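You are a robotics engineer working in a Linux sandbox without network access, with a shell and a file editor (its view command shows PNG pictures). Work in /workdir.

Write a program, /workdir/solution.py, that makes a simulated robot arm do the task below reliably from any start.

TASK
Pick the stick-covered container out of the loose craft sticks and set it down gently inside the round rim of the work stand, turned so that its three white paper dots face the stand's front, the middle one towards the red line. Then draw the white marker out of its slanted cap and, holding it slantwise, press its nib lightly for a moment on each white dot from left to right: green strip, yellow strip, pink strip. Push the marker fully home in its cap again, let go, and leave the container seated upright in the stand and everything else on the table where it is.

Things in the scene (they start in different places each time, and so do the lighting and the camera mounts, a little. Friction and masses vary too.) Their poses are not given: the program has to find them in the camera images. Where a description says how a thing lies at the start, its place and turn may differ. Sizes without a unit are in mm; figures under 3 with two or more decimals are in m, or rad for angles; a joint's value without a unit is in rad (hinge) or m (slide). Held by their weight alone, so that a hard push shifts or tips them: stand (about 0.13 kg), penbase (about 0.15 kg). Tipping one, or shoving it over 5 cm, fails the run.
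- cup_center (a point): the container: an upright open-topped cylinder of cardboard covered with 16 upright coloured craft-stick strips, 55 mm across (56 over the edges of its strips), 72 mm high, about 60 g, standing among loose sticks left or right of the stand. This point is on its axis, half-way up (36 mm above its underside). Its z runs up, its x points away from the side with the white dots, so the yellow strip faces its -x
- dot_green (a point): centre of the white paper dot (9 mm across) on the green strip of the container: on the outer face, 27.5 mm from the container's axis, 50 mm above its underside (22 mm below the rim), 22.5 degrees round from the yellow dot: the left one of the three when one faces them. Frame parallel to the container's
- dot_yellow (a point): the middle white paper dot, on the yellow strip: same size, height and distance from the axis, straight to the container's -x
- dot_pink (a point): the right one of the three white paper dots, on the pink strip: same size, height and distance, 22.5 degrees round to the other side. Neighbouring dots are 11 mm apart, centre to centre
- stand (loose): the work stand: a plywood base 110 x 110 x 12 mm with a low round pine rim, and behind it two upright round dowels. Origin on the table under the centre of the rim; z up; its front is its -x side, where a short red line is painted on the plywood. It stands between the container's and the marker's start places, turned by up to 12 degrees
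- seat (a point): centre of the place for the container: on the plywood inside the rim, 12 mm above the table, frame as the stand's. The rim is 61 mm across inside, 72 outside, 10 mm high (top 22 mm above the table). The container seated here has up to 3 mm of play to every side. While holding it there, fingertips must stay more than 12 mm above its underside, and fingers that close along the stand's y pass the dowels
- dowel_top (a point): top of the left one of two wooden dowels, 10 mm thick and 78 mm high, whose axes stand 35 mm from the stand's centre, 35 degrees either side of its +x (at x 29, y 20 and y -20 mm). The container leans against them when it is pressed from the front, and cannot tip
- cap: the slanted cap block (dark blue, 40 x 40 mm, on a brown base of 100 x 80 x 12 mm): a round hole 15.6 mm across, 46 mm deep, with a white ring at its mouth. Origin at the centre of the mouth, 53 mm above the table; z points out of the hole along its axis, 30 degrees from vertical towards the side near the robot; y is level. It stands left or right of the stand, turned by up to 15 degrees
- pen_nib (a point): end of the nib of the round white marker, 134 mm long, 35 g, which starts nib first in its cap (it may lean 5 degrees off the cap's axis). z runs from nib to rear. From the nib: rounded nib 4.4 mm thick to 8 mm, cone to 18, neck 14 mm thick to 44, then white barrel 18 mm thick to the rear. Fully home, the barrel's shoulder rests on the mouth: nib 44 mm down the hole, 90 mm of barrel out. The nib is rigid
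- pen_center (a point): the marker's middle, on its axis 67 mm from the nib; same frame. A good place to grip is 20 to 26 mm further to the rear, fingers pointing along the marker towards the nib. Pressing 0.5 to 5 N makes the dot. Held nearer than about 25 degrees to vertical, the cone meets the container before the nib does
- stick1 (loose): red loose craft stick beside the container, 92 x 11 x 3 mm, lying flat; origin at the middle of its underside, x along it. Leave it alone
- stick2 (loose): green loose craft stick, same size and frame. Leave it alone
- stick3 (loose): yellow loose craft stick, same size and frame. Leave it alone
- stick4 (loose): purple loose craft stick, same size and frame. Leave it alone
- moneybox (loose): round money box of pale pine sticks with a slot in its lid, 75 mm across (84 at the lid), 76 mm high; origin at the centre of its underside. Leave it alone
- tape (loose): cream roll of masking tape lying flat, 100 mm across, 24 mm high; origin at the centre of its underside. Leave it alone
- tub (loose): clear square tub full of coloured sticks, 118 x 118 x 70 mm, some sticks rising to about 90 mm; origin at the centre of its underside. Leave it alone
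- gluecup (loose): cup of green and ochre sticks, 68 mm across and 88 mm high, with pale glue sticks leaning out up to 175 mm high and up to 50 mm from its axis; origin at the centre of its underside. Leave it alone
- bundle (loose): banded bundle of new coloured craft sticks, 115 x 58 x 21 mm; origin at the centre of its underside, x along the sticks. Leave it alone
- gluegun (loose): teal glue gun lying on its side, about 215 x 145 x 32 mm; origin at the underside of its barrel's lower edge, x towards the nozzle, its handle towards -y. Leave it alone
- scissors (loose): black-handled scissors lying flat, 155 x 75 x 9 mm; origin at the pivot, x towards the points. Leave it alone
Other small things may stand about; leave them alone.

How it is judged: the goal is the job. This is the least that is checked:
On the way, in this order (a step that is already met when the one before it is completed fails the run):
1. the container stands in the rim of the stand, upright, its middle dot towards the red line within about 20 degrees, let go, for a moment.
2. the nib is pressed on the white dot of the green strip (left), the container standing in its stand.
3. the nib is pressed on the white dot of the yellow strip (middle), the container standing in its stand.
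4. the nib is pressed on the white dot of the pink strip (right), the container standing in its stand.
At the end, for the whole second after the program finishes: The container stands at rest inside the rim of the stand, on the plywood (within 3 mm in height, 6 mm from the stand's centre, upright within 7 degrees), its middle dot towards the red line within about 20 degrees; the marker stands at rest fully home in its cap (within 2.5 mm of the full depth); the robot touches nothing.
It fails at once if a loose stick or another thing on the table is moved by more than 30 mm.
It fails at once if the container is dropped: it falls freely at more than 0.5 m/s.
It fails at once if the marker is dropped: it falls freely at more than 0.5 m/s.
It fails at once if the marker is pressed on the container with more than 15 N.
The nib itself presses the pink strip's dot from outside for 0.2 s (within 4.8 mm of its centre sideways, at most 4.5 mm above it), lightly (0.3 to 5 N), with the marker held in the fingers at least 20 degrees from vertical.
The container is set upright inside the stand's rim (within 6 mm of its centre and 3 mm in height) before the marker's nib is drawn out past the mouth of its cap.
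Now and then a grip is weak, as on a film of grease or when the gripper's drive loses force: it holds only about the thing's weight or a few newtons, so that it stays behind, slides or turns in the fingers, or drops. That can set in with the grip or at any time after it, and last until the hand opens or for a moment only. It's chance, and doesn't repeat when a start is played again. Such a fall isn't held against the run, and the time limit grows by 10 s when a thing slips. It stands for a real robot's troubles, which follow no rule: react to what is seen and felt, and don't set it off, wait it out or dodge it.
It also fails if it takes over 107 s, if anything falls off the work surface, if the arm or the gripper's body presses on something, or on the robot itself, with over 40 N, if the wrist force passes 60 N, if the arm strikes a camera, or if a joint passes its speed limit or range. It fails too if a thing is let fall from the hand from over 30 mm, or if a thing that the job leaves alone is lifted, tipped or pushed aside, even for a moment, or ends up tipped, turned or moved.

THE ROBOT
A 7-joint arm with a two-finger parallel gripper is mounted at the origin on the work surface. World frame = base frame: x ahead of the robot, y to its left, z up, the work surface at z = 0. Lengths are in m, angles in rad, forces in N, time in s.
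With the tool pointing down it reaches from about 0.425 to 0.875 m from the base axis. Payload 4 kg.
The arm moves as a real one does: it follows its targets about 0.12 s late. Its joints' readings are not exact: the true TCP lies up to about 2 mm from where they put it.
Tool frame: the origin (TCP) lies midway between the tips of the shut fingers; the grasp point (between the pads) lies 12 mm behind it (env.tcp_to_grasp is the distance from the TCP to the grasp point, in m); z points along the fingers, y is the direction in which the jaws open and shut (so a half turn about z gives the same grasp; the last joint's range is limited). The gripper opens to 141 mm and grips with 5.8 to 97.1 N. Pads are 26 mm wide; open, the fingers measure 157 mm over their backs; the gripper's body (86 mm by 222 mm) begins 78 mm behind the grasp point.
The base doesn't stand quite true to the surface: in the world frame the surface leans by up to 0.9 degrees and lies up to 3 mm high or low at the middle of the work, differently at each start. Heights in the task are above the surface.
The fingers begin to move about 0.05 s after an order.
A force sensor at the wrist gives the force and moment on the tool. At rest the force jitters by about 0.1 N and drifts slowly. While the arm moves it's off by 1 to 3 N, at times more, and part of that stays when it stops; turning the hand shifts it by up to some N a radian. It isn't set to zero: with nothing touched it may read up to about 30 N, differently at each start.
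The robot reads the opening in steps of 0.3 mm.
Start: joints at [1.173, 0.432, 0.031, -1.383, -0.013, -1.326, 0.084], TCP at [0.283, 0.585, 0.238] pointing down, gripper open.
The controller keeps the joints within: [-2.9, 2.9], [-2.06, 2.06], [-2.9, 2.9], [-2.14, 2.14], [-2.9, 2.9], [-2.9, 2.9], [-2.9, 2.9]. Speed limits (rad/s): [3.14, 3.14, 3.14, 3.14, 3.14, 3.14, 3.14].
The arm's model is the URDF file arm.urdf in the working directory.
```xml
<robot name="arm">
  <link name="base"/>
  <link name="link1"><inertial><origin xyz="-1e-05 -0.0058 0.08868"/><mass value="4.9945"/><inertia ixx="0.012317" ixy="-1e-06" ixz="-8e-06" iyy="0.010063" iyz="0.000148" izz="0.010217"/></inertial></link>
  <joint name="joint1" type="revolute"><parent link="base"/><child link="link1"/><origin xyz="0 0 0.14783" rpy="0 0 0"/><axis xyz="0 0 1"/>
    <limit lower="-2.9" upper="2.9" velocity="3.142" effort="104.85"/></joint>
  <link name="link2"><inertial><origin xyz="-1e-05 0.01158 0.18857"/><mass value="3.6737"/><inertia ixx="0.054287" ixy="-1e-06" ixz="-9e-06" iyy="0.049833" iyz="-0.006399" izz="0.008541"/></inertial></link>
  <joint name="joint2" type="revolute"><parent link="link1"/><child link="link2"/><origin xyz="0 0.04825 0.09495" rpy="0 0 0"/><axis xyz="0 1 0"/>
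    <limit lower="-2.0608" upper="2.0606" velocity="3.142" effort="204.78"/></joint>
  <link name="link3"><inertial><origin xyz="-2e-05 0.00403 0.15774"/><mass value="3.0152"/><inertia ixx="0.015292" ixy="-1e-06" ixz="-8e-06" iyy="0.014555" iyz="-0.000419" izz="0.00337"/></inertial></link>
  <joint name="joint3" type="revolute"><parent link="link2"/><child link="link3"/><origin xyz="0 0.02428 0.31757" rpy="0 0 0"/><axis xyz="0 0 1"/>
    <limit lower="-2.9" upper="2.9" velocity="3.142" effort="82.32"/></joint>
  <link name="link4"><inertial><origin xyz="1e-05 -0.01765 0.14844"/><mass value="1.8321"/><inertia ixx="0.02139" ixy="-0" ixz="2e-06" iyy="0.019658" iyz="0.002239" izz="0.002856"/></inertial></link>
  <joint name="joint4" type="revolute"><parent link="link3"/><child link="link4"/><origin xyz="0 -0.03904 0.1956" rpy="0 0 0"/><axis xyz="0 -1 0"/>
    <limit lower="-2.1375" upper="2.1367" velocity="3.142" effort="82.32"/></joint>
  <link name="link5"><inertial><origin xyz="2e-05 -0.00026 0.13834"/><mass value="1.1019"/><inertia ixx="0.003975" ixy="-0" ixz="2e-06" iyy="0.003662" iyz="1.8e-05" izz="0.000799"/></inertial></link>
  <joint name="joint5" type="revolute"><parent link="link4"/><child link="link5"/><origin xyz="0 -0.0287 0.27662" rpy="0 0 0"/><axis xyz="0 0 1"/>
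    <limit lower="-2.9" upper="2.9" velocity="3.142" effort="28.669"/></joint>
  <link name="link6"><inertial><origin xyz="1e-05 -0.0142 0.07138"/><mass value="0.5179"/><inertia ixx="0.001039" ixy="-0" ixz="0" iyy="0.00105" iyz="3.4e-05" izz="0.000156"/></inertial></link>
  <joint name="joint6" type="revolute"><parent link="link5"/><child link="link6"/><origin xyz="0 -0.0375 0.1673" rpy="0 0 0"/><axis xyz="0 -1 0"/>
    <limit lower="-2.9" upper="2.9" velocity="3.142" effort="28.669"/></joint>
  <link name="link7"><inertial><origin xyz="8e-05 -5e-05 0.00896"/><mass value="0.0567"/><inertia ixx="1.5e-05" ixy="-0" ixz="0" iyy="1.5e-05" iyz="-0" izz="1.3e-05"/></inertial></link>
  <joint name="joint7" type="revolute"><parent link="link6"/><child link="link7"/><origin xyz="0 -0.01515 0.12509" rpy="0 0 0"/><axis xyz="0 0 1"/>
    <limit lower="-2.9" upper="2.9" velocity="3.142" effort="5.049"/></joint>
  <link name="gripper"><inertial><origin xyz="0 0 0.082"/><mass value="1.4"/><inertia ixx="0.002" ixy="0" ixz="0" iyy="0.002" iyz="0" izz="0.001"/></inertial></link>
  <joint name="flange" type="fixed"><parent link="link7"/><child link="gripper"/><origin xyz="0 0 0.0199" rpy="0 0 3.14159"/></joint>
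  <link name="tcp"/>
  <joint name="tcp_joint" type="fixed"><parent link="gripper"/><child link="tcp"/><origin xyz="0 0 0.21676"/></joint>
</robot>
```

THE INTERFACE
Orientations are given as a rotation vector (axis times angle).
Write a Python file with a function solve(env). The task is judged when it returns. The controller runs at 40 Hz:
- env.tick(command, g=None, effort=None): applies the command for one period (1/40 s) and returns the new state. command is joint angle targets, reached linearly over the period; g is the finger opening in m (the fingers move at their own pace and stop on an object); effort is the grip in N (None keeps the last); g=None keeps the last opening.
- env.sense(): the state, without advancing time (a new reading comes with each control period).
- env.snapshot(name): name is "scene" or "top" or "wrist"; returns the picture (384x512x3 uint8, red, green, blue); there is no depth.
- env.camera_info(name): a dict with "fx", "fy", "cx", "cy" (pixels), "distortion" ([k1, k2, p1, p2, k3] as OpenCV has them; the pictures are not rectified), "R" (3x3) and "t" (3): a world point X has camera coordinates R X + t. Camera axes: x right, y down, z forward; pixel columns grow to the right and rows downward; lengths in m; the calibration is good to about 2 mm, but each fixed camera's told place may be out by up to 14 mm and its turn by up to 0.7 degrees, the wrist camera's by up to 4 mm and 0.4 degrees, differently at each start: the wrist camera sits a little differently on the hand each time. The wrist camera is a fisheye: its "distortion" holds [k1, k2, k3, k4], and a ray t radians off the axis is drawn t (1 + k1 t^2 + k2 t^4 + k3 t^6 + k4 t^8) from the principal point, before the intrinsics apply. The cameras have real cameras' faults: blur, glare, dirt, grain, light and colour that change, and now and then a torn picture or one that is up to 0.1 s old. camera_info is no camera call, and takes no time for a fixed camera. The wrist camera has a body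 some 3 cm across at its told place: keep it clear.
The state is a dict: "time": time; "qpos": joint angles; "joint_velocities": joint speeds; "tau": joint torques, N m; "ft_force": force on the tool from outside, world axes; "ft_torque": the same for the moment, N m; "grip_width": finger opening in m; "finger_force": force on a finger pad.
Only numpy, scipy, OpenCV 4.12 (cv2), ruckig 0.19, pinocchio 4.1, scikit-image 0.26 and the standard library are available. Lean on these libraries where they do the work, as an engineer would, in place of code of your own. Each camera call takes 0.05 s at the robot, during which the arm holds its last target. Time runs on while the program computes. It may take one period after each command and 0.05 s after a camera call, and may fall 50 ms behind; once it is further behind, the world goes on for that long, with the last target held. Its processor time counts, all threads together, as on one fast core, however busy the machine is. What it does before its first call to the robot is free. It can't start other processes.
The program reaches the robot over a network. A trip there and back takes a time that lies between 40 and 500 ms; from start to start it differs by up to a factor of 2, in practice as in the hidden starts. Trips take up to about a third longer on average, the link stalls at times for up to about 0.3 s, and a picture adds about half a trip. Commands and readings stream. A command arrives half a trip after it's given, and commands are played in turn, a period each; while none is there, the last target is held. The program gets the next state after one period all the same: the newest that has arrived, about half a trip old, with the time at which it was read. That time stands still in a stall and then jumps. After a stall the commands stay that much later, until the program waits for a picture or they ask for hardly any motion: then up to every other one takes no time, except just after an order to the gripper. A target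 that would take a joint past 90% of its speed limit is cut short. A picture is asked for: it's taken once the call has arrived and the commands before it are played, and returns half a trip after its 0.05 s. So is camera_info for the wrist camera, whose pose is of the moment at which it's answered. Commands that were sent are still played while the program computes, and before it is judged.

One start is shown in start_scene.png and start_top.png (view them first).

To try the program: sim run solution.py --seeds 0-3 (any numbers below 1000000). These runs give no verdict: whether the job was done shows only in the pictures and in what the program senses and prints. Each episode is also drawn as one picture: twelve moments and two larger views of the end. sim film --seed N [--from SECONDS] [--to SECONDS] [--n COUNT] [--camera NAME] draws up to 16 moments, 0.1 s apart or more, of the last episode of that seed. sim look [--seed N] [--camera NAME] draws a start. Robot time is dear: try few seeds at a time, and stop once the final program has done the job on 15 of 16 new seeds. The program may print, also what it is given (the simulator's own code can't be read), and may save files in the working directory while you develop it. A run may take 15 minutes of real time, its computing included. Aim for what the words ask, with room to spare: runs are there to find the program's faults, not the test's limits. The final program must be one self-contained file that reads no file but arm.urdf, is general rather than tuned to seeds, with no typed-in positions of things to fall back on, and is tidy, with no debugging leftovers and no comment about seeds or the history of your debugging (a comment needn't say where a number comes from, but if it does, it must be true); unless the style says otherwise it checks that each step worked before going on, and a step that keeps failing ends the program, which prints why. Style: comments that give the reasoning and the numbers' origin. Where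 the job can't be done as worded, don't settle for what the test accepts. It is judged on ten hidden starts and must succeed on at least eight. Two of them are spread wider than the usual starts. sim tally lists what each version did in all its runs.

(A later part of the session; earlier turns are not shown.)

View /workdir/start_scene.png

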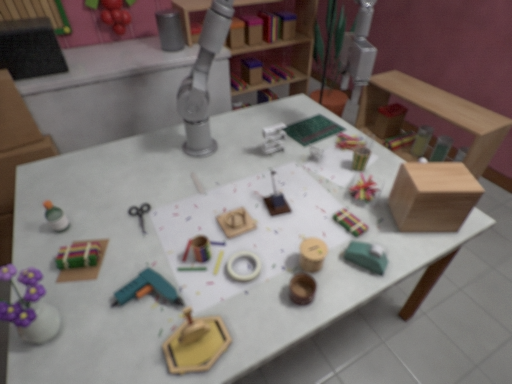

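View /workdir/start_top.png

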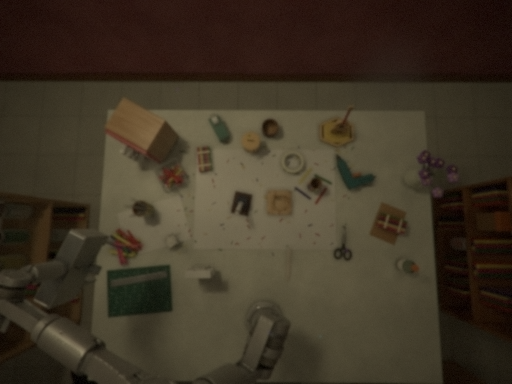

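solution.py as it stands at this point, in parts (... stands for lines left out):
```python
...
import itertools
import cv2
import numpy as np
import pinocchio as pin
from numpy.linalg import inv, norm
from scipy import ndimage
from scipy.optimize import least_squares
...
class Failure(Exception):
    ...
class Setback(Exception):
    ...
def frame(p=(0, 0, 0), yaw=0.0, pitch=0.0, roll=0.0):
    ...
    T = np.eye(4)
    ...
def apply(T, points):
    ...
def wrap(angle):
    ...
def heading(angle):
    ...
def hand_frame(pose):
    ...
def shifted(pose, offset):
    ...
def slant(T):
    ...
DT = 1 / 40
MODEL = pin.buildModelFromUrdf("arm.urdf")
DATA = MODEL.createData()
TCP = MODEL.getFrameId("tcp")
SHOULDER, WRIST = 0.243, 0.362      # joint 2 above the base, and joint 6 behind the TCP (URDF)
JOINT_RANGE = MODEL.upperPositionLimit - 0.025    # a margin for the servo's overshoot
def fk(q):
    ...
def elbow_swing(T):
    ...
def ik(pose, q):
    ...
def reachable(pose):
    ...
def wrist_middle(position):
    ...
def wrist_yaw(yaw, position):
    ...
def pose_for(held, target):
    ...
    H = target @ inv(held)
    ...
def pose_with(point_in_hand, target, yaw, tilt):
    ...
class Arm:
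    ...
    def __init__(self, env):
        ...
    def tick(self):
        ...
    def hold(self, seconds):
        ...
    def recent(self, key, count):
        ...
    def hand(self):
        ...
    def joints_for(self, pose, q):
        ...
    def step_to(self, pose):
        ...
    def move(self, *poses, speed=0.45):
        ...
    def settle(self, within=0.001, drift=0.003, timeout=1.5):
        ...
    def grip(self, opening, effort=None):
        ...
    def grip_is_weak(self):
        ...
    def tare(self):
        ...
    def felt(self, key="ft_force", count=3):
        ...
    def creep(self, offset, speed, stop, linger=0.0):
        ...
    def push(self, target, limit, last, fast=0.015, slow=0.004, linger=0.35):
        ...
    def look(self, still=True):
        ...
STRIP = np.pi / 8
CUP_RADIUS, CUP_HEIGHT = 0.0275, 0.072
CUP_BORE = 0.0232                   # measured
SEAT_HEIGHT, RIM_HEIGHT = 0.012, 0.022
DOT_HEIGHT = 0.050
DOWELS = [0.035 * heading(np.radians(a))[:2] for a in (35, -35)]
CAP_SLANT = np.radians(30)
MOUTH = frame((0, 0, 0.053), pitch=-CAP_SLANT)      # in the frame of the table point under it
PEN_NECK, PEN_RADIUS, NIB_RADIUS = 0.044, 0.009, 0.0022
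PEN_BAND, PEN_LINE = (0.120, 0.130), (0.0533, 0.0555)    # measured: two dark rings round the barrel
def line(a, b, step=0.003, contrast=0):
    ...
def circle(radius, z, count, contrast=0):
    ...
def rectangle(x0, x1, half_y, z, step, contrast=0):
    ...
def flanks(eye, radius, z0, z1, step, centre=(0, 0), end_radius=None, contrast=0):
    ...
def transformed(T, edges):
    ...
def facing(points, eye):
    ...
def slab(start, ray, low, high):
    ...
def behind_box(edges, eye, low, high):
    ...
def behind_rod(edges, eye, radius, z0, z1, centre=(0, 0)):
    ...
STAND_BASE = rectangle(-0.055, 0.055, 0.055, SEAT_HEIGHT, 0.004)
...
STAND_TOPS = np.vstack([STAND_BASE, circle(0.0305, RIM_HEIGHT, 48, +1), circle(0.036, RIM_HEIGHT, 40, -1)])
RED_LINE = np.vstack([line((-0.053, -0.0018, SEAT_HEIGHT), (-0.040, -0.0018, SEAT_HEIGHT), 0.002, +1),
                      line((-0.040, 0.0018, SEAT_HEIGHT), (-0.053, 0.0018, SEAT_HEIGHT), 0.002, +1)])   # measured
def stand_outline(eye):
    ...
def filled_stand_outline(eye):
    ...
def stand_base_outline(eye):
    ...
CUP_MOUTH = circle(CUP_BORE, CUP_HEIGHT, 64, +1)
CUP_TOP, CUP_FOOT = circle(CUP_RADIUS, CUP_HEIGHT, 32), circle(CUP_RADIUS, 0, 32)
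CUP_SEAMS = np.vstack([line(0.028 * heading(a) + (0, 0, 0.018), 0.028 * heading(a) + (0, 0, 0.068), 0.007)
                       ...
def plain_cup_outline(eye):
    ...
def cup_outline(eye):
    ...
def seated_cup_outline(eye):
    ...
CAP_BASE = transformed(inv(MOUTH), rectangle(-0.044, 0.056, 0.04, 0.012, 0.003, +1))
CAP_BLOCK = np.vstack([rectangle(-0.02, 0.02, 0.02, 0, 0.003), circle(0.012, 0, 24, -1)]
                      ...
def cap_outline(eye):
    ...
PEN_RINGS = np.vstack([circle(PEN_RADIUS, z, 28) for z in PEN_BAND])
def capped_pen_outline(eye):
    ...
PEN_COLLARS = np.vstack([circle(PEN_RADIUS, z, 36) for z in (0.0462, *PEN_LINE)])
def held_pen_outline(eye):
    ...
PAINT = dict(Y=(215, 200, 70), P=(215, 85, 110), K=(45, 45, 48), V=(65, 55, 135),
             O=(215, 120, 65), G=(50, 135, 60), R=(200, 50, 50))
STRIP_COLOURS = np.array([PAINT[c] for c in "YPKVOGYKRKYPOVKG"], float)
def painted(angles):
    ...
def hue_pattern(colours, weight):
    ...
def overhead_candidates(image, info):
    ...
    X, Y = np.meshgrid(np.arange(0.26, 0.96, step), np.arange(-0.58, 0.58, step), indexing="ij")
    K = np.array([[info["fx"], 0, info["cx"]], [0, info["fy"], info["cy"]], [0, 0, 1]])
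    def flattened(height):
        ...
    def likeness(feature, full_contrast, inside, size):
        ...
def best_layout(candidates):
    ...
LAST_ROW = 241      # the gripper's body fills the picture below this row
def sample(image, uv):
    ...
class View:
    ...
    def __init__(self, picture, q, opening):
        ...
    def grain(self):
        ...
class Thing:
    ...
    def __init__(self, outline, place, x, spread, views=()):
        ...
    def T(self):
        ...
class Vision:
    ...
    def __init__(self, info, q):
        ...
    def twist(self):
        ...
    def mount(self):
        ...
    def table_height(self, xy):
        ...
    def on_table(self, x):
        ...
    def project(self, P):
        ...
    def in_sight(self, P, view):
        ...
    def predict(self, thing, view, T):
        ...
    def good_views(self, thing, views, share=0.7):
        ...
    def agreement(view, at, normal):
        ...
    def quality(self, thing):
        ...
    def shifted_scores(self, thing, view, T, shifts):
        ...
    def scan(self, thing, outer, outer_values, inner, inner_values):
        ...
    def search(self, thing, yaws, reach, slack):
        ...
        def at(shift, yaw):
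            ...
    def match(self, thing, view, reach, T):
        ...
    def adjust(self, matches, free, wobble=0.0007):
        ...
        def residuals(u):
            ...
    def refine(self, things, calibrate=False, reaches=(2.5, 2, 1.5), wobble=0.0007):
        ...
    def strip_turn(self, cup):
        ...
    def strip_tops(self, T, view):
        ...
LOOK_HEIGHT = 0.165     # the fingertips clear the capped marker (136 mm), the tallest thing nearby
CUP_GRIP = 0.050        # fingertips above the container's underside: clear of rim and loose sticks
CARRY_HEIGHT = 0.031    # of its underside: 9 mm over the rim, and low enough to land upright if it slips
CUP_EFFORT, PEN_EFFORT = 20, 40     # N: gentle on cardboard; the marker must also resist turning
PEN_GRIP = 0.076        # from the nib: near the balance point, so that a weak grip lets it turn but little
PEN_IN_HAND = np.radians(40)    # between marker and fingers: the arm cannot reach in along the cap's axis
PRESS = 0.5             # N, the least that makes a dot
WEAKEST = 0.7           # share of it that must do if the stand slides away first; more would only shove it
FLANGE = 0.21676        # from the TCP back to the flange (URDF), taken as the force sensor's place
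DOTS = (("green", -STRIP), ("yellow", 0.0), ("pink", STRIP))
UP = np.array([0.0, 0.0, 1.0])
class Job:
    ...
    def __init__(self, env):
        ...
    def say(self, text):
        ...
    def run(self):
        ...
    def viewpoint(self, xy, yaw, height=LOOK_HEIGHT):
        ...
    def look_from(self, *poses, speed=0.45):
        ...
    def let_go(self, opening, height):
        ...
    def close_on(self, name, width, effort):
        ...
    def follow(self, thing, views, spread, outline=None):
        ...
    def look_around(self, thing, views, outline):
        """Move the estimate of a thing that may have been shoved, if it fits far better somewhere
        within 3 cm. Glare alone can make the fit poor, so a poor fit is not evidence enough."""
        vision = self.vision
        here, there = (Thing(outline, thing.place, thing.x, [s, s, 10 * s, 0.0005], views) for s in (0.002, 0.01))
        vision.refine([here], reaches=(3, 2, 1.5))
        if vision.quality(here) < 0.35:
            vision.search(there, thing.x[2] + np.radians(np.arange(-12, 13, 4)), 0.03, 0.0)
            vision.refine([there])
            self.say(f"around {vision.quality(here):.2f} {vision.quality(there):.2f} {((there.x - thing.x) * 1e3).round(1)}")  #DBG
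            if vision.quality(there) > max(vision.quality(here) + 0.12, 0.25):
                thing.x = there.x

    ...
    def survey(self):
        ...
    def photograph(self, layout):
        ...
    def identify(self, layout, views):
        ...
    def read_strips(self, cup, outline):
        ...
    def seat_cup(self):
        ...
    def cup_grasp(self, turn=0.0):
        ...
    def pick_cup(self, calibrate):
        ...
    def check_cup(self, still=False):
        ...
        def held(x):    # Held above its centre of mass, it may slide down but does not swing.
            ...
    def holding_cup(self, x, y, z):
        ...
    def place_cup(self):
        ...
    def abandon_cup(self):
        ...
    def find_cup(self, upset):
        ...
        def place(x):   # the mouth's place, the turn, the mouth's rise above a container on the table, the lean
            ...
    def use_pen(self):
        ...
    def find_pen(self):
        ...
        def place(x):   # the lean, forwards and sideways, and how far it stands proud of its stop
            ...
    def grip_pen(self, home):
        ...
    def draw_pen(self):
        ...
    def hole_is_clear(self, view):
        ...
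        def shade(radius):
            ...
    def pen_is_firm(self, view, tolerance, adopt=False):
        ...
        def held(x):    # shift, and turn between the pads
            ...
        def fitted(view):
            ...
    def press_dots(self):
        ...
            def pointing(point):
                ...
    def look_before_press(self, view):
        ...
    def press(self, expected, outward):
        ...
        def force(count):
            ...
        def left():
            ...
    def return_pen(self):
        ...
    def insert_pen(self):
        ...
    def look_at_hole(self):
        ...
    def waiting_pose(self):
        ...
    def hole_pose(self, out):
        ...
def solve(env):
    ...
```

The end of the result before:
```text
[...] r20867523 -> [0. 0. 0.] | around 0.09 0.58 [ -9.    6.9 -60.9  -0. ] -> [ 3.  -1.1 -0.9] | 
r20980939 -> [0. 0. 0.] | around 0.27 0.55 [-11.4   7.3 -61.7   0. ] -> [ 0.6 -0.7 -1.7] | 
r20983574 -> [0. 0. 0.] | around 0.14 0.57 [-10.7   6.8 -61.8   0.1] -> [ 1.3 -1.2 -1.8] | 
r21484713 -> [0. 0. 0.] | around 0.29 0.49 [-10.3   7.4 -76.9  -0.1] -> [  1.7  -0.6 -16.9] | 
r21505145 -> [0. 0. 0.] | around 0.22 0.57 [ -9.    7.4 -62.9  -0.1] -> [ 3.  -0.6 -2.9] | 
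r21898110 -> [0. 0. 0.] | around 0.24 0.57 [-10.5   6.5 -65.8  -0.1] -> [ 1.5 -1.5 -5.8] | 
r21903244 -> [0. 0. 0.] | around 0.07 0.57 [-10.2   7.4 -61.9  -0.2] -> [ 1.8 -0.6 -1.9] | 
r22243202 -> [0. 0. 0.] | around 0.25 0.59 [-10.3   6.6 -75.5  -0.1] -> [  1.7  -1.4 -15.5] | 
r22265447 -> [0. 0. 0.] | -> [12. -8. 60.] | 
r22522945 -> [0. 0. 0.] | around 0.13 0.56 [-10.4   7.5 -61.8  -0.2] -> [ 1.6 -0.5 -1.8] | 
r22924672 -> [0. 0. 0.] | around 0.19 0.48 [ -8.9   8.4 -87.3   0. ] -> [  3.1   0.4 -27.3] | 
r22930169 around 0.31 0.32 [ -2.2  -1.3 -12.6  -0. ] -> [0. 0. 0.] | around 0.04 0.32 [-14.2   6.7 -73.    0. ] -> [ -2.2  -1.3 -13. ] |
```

```bash
cd /workdir && sed -i 's/if vision.quality(here) < 0.35:/if vision.quality(here) < 0.45:/' master.py && cat master.py wrap.py > dev.py; sim run dev.py --seeds 104,105 2>&1 | tee -a runs.log
```

```text
seed 104: ran (74.23 s, 2.19 s of it while the program computed)
  peaks (forces smoothed over 0.04 s; joint_speed as a share of its limit): {'wrist_N': 5.47, 'joint_speed': 0.72}
  printed:
     11.7 s  cap 0.58 views 3
     11.7 s  stand 0.51 views 4
     11.7 s  cup 0.70 views 3
     11.7 s  strips -148.4 0.84 0.28
     11.7 s  found cap at [ 0.529 -0.238] turned 1 deg, stand at [ 0.591 -0.077] turned -8 deg, cup at [0.656 0.134] turned -148 deg
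     11.7 s  cal [  -1.1   -0.8   -0.6   -0.5    0.8   -0.    -0.4   -3.3   18.  -140.8
      -18.5] q [0.59, 0.53, 0.66]
     22.6 s  held [ 1.   0.5 -1.8 -3.8] q 0.59 0.59
     23.4 s  held [-0.3 -0.  -0.7  0.2] q 0.59 0.60
     25.4 s  held [-0.1  0.   0.4 -1.5] q 0.57 0.57
     27.9 s  held [ 0.1 -0.   0.3  5.5] q 0.52 0.52
     27.9 s  stand moved [ 0.1 -0.3  2.6 -0. ] q 0.52
     31.4 s  gap 0.9
     35.8 s  seated q 0.64
     35.8 s  strips -7.8 0.88 0.40
     35.8 s  container [-0.9  0.3  0.3] mm from the seat, turned 1 deg, leaning 0 deg
     39.2 s  cap [ 0.5287 -0.2376  0.0181  0.0009] q 0.60 pen [-25.3  -2.1  -0. ] q 0.40 [-61.3  10.9  -3.9] q 0.40
     43.9 s  hole 92 40
     46.2 s  pen held [-0.2 -0.1  1.2  0.4] [-0.  -0.1  1.4  0.4] q [0.63 0.63] moves [1.1 1.1]
     46.2 s  stand [ 0.1 -0.9 -9.1 -0.2] q 0.54 tops [-0.8  1.1] 1.3 fit 0.71
     49.9 s  press 0.42 at [ 4.5 -0.  -0.4] of 5.8
     51.0 s  press 0.63 at [ 6.1 -0.  -1.1] of 5.8
     52.1 s  pen held [-0.1  0.  -0.   0.4] [-0.  0. -0.  4.] q [0.59 0.59] moves [0.1 0.2]
     52.1 s  pressed the green dot with 0.63 N
     52.1 s  stand [ 0.4 -0.5 -0.8 -0.1] q 0.50 tops [1.1 1. ] 0.7 fit 0.65
     55.7 s  press 0.60 at [ 4.8  0.1 -0.2] of 3.0
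     56.8 s  pen held [-0.1 -0.1 -0.   0.3] [ 0.  -0.1 -0.1  6.3] q [0.59 0.59] moves [0.1 0.2]
     56.8 s  pressed the yellow dot with 0.60 N
     56.8 s  stand [ 1.  -0.2 -1.9 -0.1] q 0.49 tops [1.1 1.1] 0.8 fit 0.68
     60.4 s  press 0.72 at [ 4.2 -0.1 -0.1] of 3.0
     61.5 s  pen held [-0.1 -0.  -0.   0.4] [-0.  -0.1 -0.2  9.2] q [0.58 0.58] moves [0.1 0.4]
     61.5 s  pressed the pink dot with 0.72 N
     64.0 s  pen held [-0.2  0.  -0.1  1.2] [-0.  -0.1 -0.3 16.4] q [0.6  0.59] moves [0.1 0.6]
     69.7 s  home False short -0.7 [-0.9 -0.   3. ] 0.12
     72.6 s  cap [ 0.5277 -0.2375  0.0096  0.0008] q 0.63 pen [-22.3  -7.7  -0. ] q 0.62 [-61.6  -4.3  -4.2] q 0.63
     72.6 s  the marker is home
     72.6 s  done
    data/r23172315.pk
seed 105: ran (78.33 s, 3.37 s of it while the program computed)
  peaks (forces smoothed over 0.04 s; joint_speed as a share of its limit): {'wrist_N': 8.25, 'joint_speed': 0.69}
  printed:
     13.7 s  cap 0.67 views 3
     13.7 s  stand 0.42 views 4
     13.7 s  cup 0.69 views 3
     13.7 s  strips -162.5 0.93 0.47
     13.7 s  found cap at [0.573 0.137] turned 7 deg, stand at [ 0.498 -0.015] turned 0 deg, cup at [ 0.66  -0.208] turned -162 deg
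     13.7 s  cal [ -4.7   0.4   0.5  -1.4   2.2   1.2   0.4  -6.3   1.7  19.9 -12.4] q [0.68, 0.39, 0.7]
     22.0 s  held [ 0.7  0.2  1.4 -8.6] q 0.59 0.59
     23.2 s  held [  0.2   0.    0.7 -11.1] q 0.64 0.65
     26.3 s  held [-0.1  0.2 -0.5  9.9] q 0.60 0.60
     28.5 s  held [ 0.2 -0.1  0.3  4.3] q 0.59 0.60
     28.5 s  stand moved [ 0.  -0.4  1.5  0.1] q 0.19
     32.0 s  gap 1.1
     37.2 s  seated q 0.65
     37.2 s  strips 0.7 0.91 0.53
     37.2 s  container [-1.7  0.4  0.7] mm from the seat, turned 1 deg, leaning 0 deg
     40.3 s  cap [5.731e-01 1.368e-01 1.169e-01 4.000e-04] q 0.68 pen [-12.9   7.8  -0. ] q 0.51 [-60.9  -3.7  -5.9] q 0.48
     45.6 s  hole 224 170
     48.4 s  pen held [ 0.2 -0.1 -1.5 -0.8] [ 0.  -0.1 -1.6 -4.2] q [0.73 0.73] moves [1.3 1.4]
     48.4 s  stand [ 0.9  0.2 -1.9 -0. ] q 0.36 tops [-2.5  0. ] 1.0 fit 0.92
     53.0 s  press 0.62 at [ 7.6  0.7 -1.7] of 7.5
     54.4 s  pen held [-0.  -0.  -0.   0.2] [-0. -0. -0.  2.] q [0.64 0.64] moves [0.  0.1]
     54.4 s  pressed the green dot with 0.62 N
     54.4 s  stand [ 1.  -0.3  2.2  0. ] q 0.31 tops [ 0.7 -0.7] -0.7 fit 0.90
     58.4 s  press 0.64 at [ 3.9 -0.  -0.2] of 3.0
     59.6 s  pen held [-0.  -0.  -0.   0.2] [-0.  -0.   0.  -0.8] q [0.52 0.52] moves [0. 0.]
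     59.6 s  pressed the yellow dot with 0.64 N
     59.6 s  stand [ 0.7 -0.5  2.1 -0. ] q 0.34 tops [ 0.6 -0.1] -0.5 fit 0.91
     63.8 s  press 0.67 at [ 4.4 -0.  -0.3] of 3.0
     65.0 s  pen held [-0.   0.2  0.   0.1] [-0.   0.2  0.  -2.1] q [0.59 0.59] moves [0.2 0.2]
     65.0 s  pressed the pink dot with 0.67 N
     67.5 s  pen held [-0.1  0.  -0.1  0.4] [-0.   0.  -0.   0.4] q [0.76 0.76] moves [0. 0.]
     73.2 s  home False short -0.6 [-1.1 -0.4  2.8] -0.03
     76.8 s  cap [5.730e-01 1.373e-01 1.193e-01 1.000e-04] q 0.73 pen [ 0.6 -0.9 -0. ] q 0.60 [-61.5   7.7  -6.1] q 0.64
     76.8 s  the marker is home
     76.8 s  done
    data/r23182434.pk
seed 104 drawn, picture: /workdir/pics/film_54_104.png
seed 105 drawn, picture: /workdir/pics/film_54_105.png
2 run
```

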